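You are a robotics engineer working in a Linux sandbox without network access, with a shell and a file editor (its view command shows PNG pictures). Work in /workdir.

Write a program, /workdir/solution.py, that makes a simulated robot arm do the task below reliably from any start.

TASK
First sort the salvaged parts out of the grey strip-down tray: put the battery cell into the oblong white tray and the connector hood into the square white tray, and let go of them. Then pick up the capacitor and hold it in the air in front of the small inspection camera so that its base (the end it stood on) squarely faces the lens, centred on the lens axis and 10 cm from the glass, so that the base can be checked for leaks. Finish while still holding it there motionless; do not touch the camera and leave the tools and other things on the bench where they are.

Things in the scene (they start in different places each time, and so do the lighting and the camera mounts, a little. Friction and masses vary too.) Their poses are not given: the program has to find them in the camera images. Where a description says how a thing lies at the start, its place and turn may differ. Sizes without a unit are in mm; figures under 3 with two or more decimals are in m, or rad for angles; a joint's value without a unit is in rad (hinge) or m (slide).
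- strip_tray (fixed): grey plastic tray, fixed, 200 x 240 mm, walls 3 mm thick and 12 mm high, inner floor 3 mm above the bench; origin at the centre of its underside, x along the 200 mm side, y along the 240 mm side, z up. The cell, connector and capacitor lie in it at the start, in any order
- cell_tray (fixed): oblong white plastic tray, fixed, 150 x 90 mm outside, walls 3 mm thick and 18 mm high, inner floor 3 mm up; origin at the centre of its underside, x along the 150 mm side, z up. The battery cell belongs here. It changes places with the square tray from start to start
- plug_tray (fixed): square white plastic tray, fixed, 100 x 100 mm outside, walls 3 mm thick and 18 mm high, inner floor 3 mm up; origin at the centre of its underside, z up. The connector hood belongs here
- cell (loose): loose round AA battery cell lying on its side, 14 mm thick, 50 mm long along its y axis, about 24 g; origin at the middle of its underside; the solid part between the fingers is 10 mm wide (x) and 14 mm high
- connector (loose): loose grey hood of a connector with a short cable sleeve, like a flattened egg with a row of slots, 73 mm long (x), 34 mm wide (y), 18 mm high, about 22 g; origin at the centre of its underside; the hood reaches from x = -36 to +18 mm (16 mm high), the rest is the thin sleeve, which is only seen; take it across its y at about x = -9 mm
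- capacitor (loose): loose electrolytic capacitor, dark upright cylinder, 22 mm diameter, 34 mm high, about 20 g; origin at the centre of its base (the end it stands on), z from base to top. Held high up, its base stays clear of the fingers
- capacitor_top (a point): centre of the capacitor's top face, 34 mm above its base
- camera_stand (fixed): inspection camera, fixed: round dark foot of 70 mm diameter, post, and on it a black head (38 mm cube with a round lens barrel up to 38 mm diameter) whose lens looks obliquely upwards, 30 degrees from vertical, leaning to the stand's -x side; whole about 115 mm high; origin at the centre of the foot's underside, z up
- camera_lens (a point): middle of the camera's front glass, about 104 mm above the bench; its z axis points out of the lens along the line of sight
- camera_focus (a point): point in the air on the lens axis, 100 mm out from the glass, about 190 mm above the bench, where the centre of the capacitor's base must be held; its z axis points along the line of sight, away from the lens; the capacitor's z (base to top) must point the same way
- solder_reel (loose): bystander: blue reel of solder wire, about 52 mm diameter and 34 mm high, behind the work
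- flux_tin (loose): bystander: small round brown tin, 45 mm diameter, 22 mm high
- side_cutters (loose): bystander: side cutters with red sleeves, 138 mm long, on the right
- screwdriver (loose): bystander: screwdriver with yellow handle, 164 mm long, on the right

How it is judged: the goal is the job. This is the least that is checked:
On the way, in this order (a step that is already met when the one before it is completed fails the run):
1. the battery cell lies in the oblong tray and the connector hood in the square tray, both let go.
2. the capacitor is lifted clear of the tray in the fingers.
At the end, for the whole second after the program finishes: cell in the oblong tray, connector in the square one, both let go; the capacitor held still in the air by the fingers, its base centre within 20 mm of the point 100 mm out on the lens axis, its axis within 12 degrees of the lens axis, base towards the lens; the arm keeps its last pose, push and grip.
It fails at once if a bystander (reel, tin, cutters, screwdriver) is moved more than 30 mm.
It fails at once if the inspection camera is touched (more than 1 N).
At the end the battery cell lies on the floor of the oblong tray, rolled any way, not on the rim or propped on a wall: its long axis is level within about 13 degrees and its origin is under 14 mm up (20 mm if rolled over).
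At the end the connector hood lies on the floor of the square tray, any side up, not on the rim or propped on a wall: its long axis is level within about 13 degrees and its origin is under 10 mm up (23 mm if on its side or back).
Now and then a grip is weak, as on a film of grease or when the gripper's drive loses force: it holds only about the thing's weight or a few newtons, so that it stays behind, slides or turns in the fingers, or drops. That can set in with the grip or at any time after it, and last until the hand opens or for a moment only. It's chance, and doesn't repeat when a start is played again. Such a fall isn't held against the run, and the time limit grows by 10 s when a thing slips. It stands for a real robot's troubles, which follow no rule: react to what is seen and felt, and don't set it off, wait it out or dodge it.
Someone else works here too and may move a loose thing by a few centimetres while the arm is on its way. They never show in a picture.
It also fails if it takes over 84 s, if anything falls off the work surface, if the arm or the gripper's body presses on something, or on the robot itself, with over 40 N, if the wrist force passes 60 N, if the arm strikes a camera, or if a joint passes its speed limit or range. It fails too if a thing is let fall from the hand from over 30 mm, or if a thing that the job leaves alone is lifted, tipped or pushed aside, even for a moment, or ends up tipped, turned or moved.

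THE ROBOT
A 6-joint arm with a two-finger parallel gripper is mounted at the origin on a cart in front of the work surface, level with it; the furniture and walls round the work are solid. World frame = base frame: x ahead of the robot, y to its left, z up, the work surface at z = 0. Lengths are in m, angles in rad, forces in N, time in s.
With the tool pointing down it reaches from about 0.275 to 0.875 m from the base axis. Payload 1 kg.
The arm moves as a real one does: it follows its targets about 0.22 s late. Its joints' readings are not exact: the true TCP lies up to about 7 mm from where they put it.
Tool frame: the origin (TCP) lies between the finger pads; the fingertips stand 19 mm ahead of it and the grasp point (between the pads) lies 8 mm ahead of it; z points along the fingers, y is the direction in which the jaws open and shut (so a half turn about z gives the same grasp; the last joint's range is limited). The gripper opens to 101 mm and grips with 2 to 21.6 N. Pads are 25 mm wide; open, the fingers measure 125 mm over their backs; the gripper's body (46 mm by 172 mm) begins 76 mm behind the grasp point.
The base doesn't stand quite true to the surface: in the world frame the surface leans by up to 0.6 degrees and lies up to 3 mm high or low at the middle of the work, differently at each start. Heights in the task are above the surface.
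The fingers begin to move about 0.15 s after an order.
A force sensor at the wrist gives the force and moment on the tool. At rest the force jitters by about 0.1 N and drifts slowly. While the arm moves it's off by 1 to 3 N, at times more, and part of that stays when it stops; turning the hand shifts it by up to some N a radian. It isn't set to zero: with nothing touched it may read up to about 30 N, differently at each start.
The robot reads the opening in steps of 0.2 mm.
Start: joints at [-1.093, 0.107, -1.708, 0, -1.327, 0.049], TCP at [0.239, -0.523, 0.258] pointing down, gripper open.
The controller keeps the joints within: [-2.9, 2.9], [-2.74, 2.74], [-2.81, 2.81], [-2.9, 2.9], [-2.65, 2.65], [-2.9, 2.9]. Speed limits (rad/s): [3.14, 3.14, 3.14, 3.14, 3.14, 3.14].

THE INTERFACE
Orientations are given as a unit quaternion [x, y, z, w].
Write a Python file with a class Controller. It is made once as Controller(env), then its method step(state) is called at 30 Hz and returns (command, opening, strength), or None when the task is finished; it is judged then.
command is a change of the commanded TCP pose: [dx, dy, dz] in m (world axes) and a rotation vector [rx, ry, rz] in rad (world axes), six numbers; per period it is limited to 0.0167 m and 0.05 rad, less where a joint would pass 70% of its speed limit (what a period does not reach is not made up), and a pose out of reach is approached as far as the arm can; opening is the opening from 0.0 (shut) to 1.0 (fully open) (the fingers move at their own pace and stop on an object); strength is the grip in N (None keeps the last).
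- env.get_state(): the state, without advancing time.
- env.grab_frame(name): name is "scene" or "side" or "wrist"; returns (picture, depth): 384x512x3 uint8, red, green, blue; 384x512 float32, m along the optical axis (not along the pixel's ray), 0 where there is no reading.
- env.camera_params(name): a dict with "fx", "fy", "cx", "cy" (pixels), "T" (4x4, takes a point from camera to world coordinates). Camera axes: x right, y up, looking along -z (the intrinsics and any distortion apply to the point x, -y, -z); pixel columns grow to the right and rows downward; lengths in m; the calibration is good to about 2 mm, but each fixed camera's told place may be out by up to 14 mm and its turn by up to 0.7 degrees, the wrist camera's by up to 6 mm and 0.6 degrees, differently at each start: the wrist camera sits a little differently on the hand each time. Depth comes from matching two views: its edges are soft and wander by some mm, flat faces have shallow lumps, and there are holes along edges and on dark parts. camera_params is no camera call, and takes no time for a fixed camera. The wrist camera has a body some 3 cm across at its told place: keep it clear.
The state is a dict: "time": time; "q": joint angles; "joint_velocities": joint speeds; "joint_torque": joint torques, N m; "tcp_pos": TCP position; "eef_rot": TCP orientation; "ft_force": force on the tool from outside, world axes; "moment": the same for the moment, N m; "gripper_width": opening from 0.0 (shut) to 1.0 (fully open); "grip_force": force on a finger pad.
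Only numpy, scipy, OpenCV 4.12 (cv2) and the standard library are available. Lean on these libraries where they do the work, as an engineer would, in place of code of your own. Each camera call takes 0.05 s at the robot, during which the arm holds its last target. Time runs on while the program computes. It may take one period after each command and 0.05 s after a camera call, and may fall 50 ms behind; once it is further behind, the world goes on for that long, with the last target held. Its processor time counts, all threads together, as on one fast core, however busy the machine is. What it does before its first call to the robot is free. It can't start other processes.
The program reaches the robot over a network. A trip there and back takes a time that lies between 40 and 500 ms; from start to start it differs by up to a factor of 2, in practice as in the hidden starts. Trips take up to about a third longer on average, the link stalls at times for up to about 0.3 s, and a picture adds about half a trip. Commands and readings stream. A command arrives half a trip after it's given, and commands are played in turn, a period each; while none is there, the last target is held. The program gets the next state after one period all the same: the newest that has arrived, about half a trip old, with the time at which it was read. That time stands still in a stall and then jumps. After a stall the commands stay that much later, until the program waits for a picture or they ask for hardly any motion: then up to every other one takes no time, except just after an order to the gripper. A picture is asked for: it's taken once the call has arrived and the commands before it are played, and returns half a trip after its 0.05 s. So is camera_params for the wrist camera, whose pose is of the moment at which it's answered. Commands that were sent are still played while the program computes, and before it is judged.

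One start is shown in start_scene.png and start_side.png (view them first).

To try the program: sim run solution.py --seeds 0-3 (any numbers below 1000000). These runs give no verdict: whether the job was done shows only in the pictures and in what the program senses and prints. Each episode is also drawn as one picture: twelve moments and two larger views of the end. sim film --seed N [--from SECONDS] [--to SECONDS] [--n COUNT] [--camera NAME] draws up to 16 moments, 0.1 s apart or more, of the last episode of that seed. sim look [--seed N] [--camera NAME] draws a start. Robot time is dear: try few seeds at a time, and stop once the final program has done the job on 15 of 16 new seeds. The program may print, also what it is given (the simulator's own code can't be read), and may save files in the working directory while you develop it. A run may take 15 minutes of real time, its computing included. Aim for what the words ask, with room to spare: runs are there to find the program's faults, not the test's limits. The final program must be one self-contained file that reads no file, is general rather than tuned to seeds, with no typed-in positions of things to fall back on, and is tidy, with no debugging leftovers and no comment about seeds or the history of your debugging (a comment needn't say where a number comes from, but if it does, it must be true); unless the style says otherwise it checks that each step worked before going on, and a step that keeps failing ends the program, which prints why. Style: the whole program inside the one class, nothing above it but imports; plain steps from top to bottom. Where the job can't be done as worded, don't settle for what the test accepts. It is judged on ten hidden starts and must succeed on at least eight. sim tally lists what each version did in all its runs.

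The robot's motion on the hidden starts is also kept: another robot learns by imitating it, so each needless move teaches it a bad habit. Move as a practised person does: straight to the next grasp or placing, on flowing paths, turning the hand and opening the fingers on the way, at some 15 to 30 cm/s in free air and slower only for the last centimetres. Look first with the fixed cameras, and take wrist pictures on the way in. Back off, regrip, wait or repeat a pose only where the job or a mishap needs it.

View /workdir/start_scene.png

View /workdir/start_side.png

```bash
cd /workdir; ls -la; sim --help; sim run --help; sim look --help; sim film --help; nproc; python3 -c "import numpy, scipy, cv2; print(numpy.__version__, scipy.__version__, cv2.__version__)"; python3 -c "import matplotlib"
```

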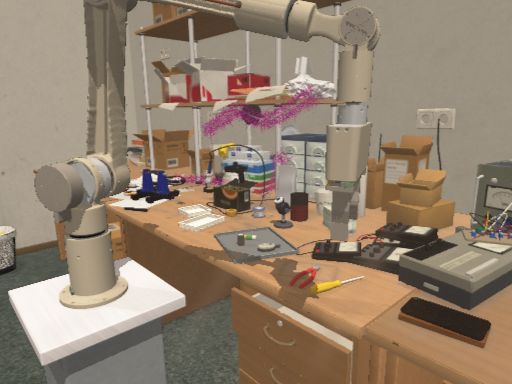

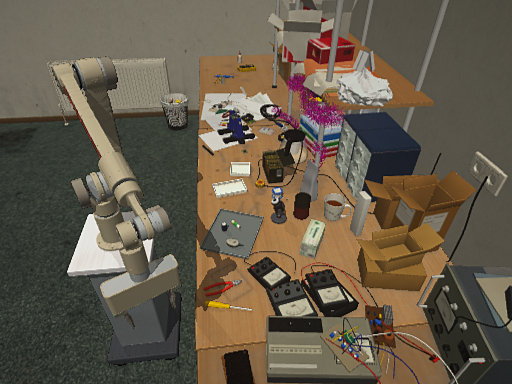

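```text
total 628
drwxr-xr-x  3 agent agent   4096 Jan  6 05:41 .
drwxr-xr-x 23 root  root    4096 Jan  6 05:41 ..
drwxr-xr-x  2 agent agent   4096 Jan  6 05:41 pics
-rw-r--r--  1 agent agent 296424 Jan  1  1970 start_scene.png
-rw-r--r--  1 agent agent 329032 Jan  1  1970 start_side.png
usage: sim [-h] {run,look,film,tally} ...

positional arguments:
  {run,look,film,tally}

options:
  -h, --help            show this help message and exit
usage: sim run [-h] [--seeds SEEDS] [--film] program

positional arguments:
  program

options:
  -h, --help     show this help message and exit
  --seeds SEEDS
  --film
usage: sim look [-h] [--seed SEED] [--camera CAMERA]

options:
  -h, --help       show this help message and exit
  --seed SEED
  --camera CAMERA
usage: sim film [-h] [--seed SEED] [--from START] [--to STOP] [--n N]
                [--camera CAMERA]

options:
  -h, --help       show this help message and exit
  --seed SEED
  --from START
  --to STOP
  --n N
  --camera CAMERA
4
2.3.5 1.16.1 4.12.0
Traceback (most recent call last):
  File "<string>", line 1, in <module>
    import matplotlib
ModuleNotFoundError: No module named 'matplotlib'
```

```bash
cd /workdir; ls pics; for s in 0 1; do for c in scene side wrist; do sim look --seed $s --camera $c; done; done; sim tally; ls pics
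```

```text
picture: /workdir/pics/look_1.png
picture: /workdir/pics/look_2.png
picture: /workdir/pics/look_3.png
picture: /workdir/pics/look_4.png
picture: /workdir/pics/look_5.png
picture: /workdir/pics/look_6.png
no runs yet
look_1.png
look_2.png
look_3.png
look_4.png
look_5.png
look_6.png
```

```bash
cd /workdir; cat > probe0.py <<'E'
import numpy as np, pickle, time
class Controller:
    def __init__(self, env):
        self.env=env
        self.n=0
    def step(self, s):
        if self.n==0:
            d={'state':s}
            for c in ('scene','side','wrist'):
                d[c]=(self.env.grab_frame(c), self.env.camera_params(c))
                print(c, self.env.get_state()['time'])
            print(s)
            for c in ('scene','side','wrist'): print(d[c][1])
            pickle.dump(d,open('/workdir/data/start_%d.pkl'%(time.time()*1000),'wb'))
        self.n+=1
        if self.n>2: return None
        return np.zeros(6),1.0,None
E
mkdir -p data; sim run probe0.py --seeds 0-1; ls data pics
```

View /workdir/pics/look_3.png

View /workdir/pics/look_5.png

```text
seed 0: ran (2.18 s)
  peaks (forces smoothed over 0.04 s; joint_speed as a share of its limit): {'wrist_N': 0.36, 'joint_speed': 0.0}
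  printed:
    scene 0.1667
    side 0.3833
    wrist 0.7
    {'time': 0.0, 'q': array([-1.09304313,  0.10647884, -1.72193144,  0.00263731, -1.32737851,
            0.0489989 ]), 'joint_velocities': array([ 2.55975988e-03,  2.28283390e-03, -7.03376485e-03, -2.16204206e-06,
           -2.43113419e-03,  1.22799598e-04]), 'joint_torque': array([-1.06783303e-01, -1.70474970e+01,  1.36523928e+01, -6.22082333e-01,
           -5.78369100e-02,  5.60109571e-03]), 'tcp_pos': array([ 0.2368986 , -0.5172379 ,  0.25002071]), 'eef_rot': array([ 0.84115095, -0.54075231, -0.00551564, -0.00464665]), 'ft_force': array([  4.93605087,   9.57086659, -16.0365452 ]), 'moment': array([ 0.29634892, -0.01908773,  0.08108047]), 'grip_force': 0.0, 'gripper_width': 0.999602938256899}
    {'fx': 362.2608960353146, 'fy': 362.2608960353146, 'cx': 258.8542582503076, 'cy': 194.67288173023076, 'T': array([[ 0.7330626 ,  0.16613258, -0.65955984, -0.23883312],
           [-0.67889061,  0.11947531, -0.72445372, -0.85225495],
           [-0.04155424,  0.97883891,  0.20036873,  0.38513746],
           [ 0.        ,  0.        ,  0.        ,  1.        ]])}
    {'fx': 344.4880684779862, 'fy': 344.4880684779862, 'cx': 256.62436850898166, 'cy': 194.77679729618288, 'T': array([[ 0.98731975,  0.11753371, -0.10670302,  0.41515364],
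           [-0.15661138,  0.61137418, -0.77568969, -1.03389583],
           [-0.02593421,  0.78256466,  0.62202892,  0.99855876],
           [ 0.        ,  0.        ,  0.        ,  1.        ]])}
    {'fx': 370.44096149661345, 'fy': 370.44096149661345, 'cx': 259.33307373430534, 'cy': 193.28119081454935, 'T': array([[-0.90915168,  0.39467813,  0.13293756,  0.2709921 ],
           [-0.4164629 , -0.86053521, -0.29332201, -0.59484583],
           [-0.00137033, -0.32203776,  0.94672583,  0.37627959],
           [ 0.        ,  0.        ,  0.        ,  1.        ]])}
seed 1: ran (2.07 s)
  peaks (forces smoothed over 0.04 s; joint_speed as a share of its limit): {'wrist_N': 0.35, 'joint_speed': 0.0}
  printed:
    scene 0.15
    side 0.3333
    wrist 0.6167
    {'time': 0.0, 'q': array([-1.09314619,  0.1064813 , -1.72192825,  0.0025348 , -1.32736442,
            0.04900543]), 'joint_velocities': array([ 0.00065395,  0.00407084, -0.0071294 ,  0.00145506,  0.00529485,
            0.00345434]), 'joint_torque': array([ 1.33362639e-01, -1.70964519e+01,  1.36507293e+01, -5.88746849e-01,
           -4.37633322e-02,  1.40010618e-02]), 'tcp_pos': array([ 0.23682318, -0.51728091,  0.25002492]), 'eef_rot': array([ 0.84112828, -0.54078778, -0.00553375, -0.00460018]), 'ft_force': array([ 1.44840595, -9.06445468, -4.13362843]), 'moment': array([0.03181922, 0.010428  , 0.00598974]), 'grip_force': 0.0, 'gripper_width': 0.999602938256899}
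    {'fx': 362.2608960353146, 'fy': 362.2608960353146, 'cx': 258.8542582503076, 'cy': 194.67288173023076, 'T': array([[ 0.73643198,  0.1512668 , -0.65938327, -0.21607464],
           [-0.67642871,  0.1493879 , -0.72119862, -0.82916535],
           [-0.01058953,  0.97713951,  0.21233523,  0.38929815],
           [ 0.        ,  0.        ,  0.        ,  1.        ]])}
    {'fx': 344.4880684779862, 'fy': 344.4880684779862, 'cx': 256.62436850898166, 'cy': 194.77679729618288, 'T': array([[ 0.98993624,  0.10639198, -0.09331121,  0.44129418],
           [-0.14013177,  0.64503946, -0.75119051, -1.023598  ],
           [-0.01973123,  0.75670658,  0.65345683,  1.02767614],
           [ 0.        ,  0.        ,  0.        ,  1.        ]])}
    {'fx': 370.44096149661345, 'fy': 370.44096149661345, 'cx': 259.33307373430534, 'cy': 193.28119081454935, 'T': array([[-0.90918848,  0.39453582,  0.13310818,  0.27091212],
           [-0.41638277, -0.86047685, -0.29360686, -0.59483648],
           [-0.00130192, -0.32236793,  0.94661356,  0.3760778 ],
           [ 0.        ,  0.        ,  0.        ,  1.        ]])}
seed 0 drawn, picture: /workdir/pics/film_2_0.png
seed 1 drawn, picture: /workdir/pics/film_2_1.png
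2 run
data:
start_1799214103270.pkl
start_1799214103288.pkl

pics:
film_2_0.png
film_2_1.png
look_1.png
look_2.png
look_3.png
look_4.png
look_5.png
look_6.png
```

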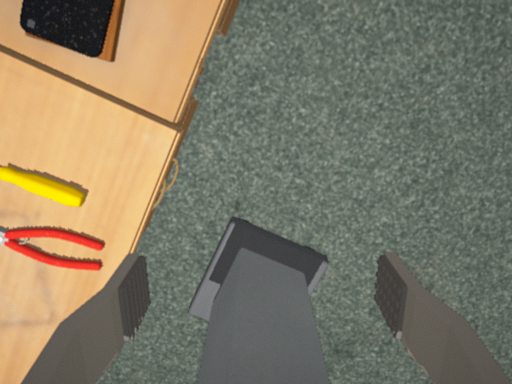

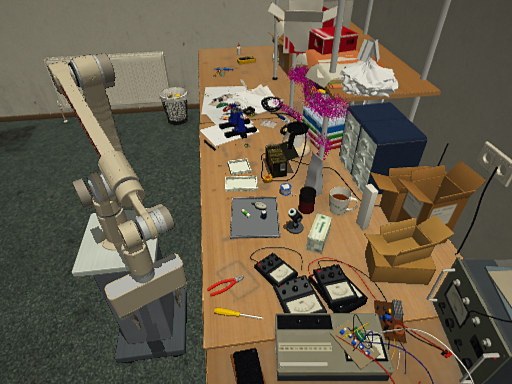

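```bash
cd /workdir; cat > util.py <<'E'
import numpy as np, cv2, pickle, glob
def cloud(depth,p):
    v,u=np.mgrid[:depth.shape[0],:depth.shape[1]]
    P=np.stack([(u-p['cx'])/p['fx']*depth,-(v-p['cy'])/p['fy']*depth,-depth],-1)
    return P@p['T'][:3,:3].T+p['T'][:3,3]
def proj(P,p):
    Q=(P-p['T'][:3,3])@p['T'][:3,:3]
    return np.stack([p['cx']+p['fx']*Q[...,0]/-Q[...,2],p['cy']-p['fy']*Q[...,1]/-Q[...,2]],-1)
def ortho(img,p,z=0,x=(0.25,0.85),y=(-0.5,0.5),res=0.001):
    X,Y=np.meshgrid(np.arange(x[0],x[1],res),np.arange(y[1],y[0],-res))
    uv=proj(np.stack([X,Y,X*0+z],-1),p).astype('f4')
    return cv2.remap(img,uv[...,0],uv[...,1],cv2.INTER_CUBIC)
def hcol(z,lo=-0.01,hi=0.05):
    return cv2.applyColorMap(np.uint8(np.clip((z-lo)/(hi-lo),0,1)*255),cv2.COLORMAP_TURBO)[...,::-1]
def save(n,im): cv2.imwrite(n,np.ascontiguousarray(im[...,::-1]))
E
cat > v.py <<'E'
from util import *
for i,f in enumerate(sorted(glob.glob('data/start*'))):
    d=pickle.load(open(f,'rb'))
    rows=[]
    for c in ('side','scene'):
        (im,de),p=d[c]
        P=cloud(de,p); h=hcol(P[...,2],-0.02,0.12).copy(); h[de==0]=0
        if c=='side': sl=np.s_[140:300,185:345]
        else: sl=np.s_[160:320,165:325]
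        rows.append(np.hstack([cv2.resize(a[sl],None,fx=5,fy=5,interpolation=cv2.INTER_NEAREST) for a in (im,h)]))
    save(f'pics/v{i}.png',np.vstack(rows))
    (im,de),p=d['side']
    save(f'pics/o{i}.png',ortho(im,p))
E
python3 v.py
```

View /workdir/pics/v0.png

View /workdir/pics/o0.png

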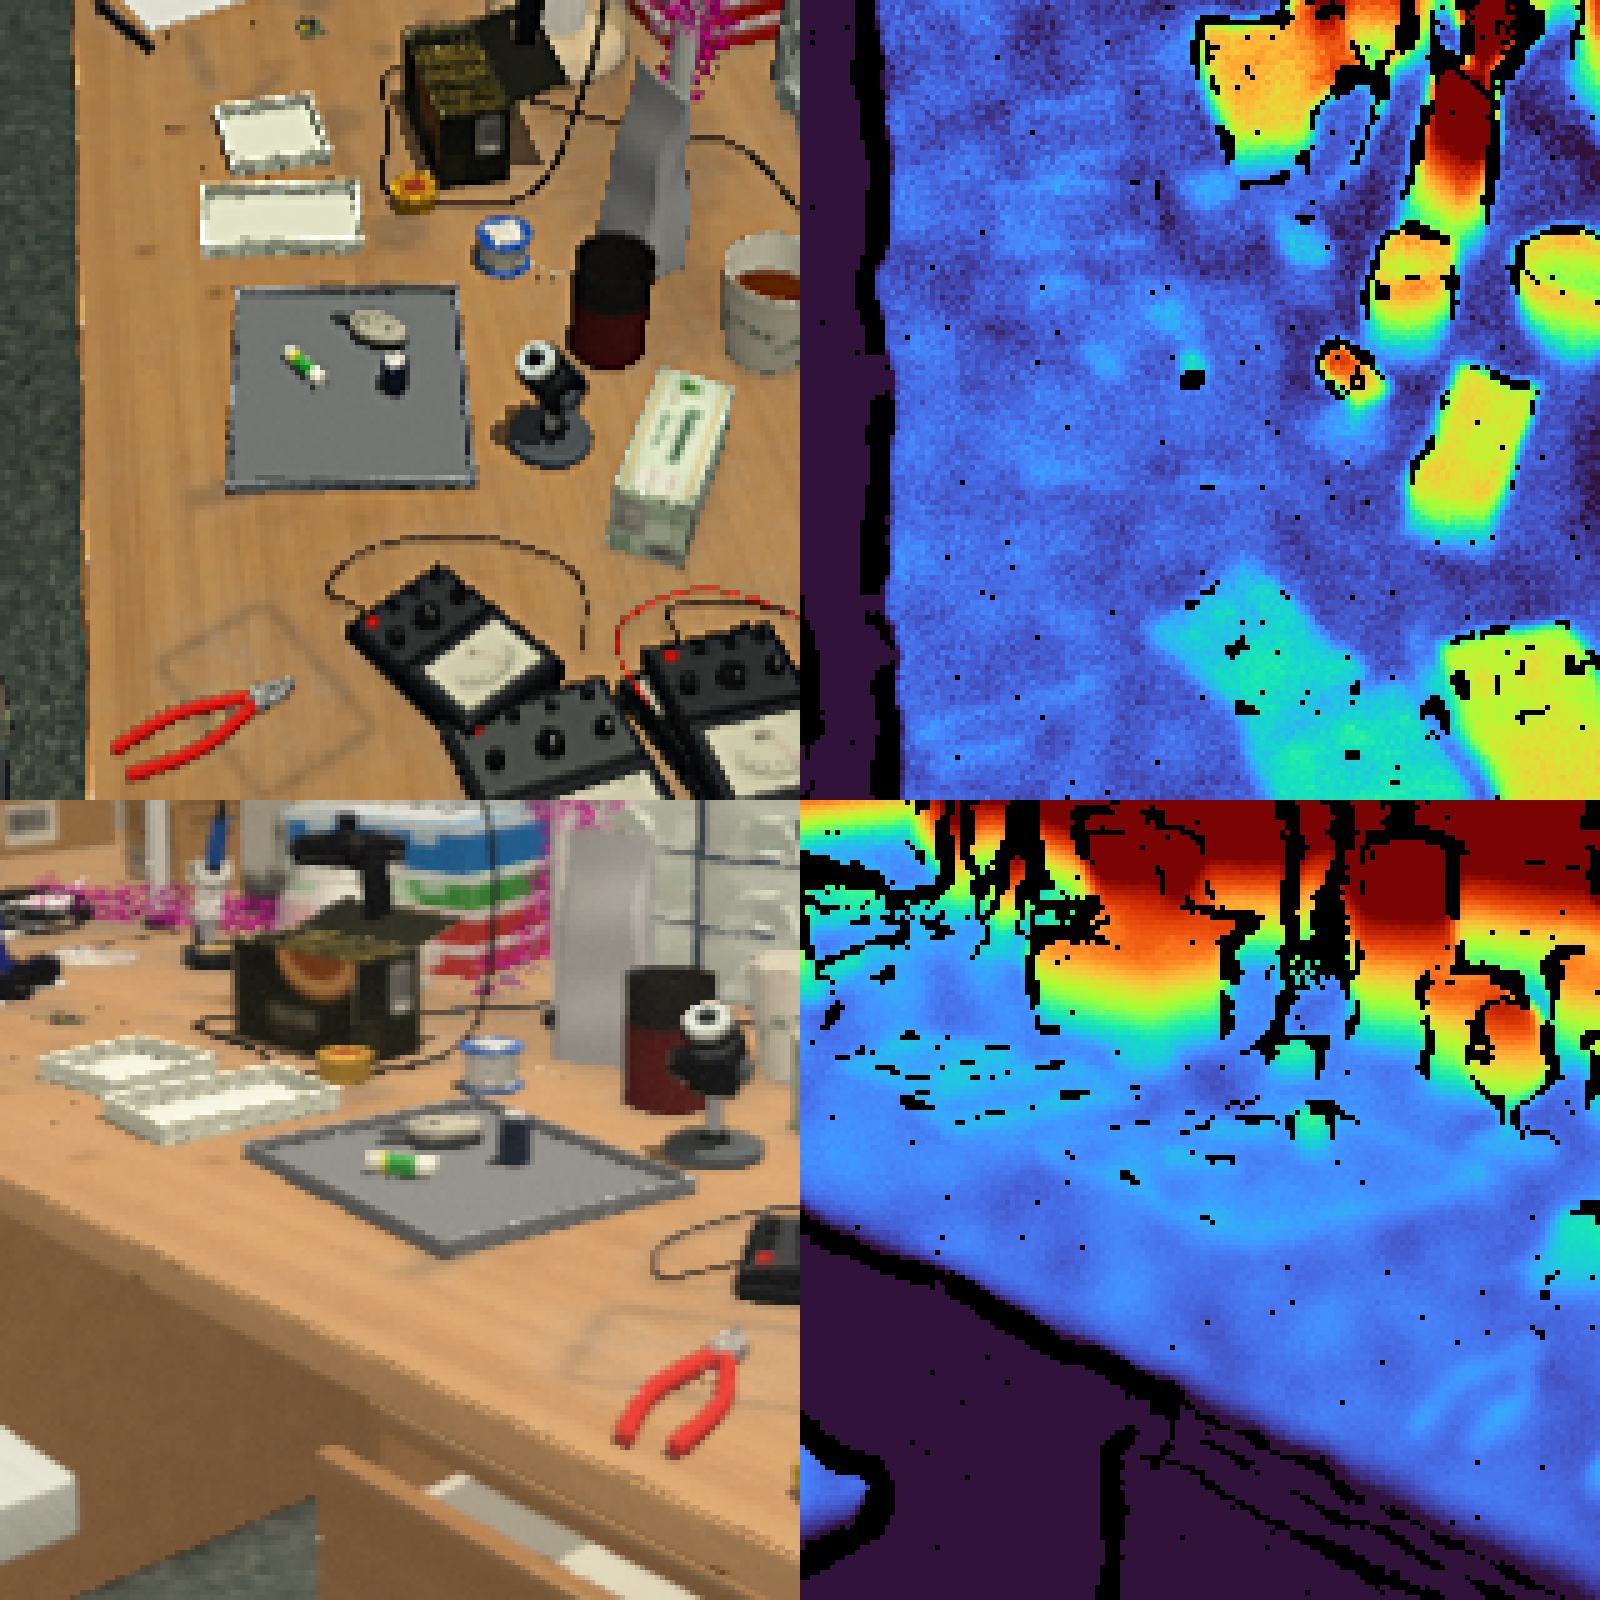

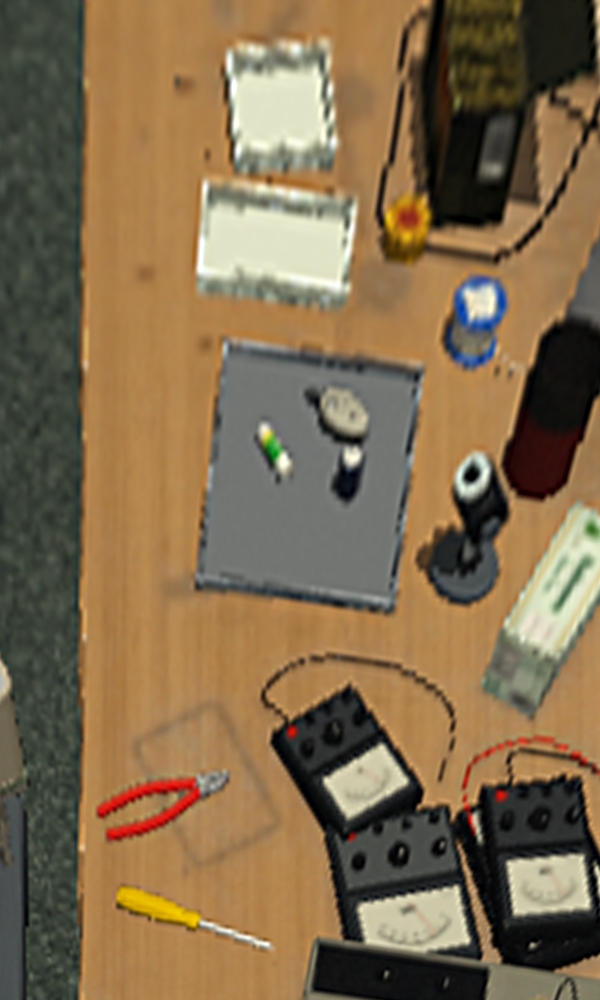

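```bash
cd /workdir; rm pics/look_*; for s in $(seq 2 17); do sim look --seed $s --camera side; done > looks.txt; cat > m.py <<'E'
from util import *
fs=[l.split()[-1] for l in open('looks.txt')]
ims=[cv2.resize(cv2.imread(f)[140:280,185:345],None,fx=3,fy=3,interpolation=cv2.INTER_CUBIC) for f in fs]
cv2.imwrite('pics/m.png',np.vstack([np.hstack(ims[i:i+4]) for i in range(0,16,4)]))
rows=[]
for f in sorted(glob.glob('data/start*')):
    d=pickle.load(open(f,'rb'));(im,de),p=d['wrist']
    h=hcol(de,0.1,0.2).copy();h[de==0]=0
    rows.append(np.hstack([im,h]))
    print(de[de>0].min())
save('pics/w.png',cv2.resize(np.vstack(rows),None,fx=1.5,fy=1.5))
E
python3 m.py; sim tally
```

View /workdir/pics/m.png

View /workdir/pics/w.png

```text
0.08625457
0.09118208
version 1, probe0.py: 2 runs, on seeds 0-1; peak wrist force 0 N, highest fall 0 mm, largest shift of a thing to be left alone 0 mm
The program as it stands hasn't run.
```

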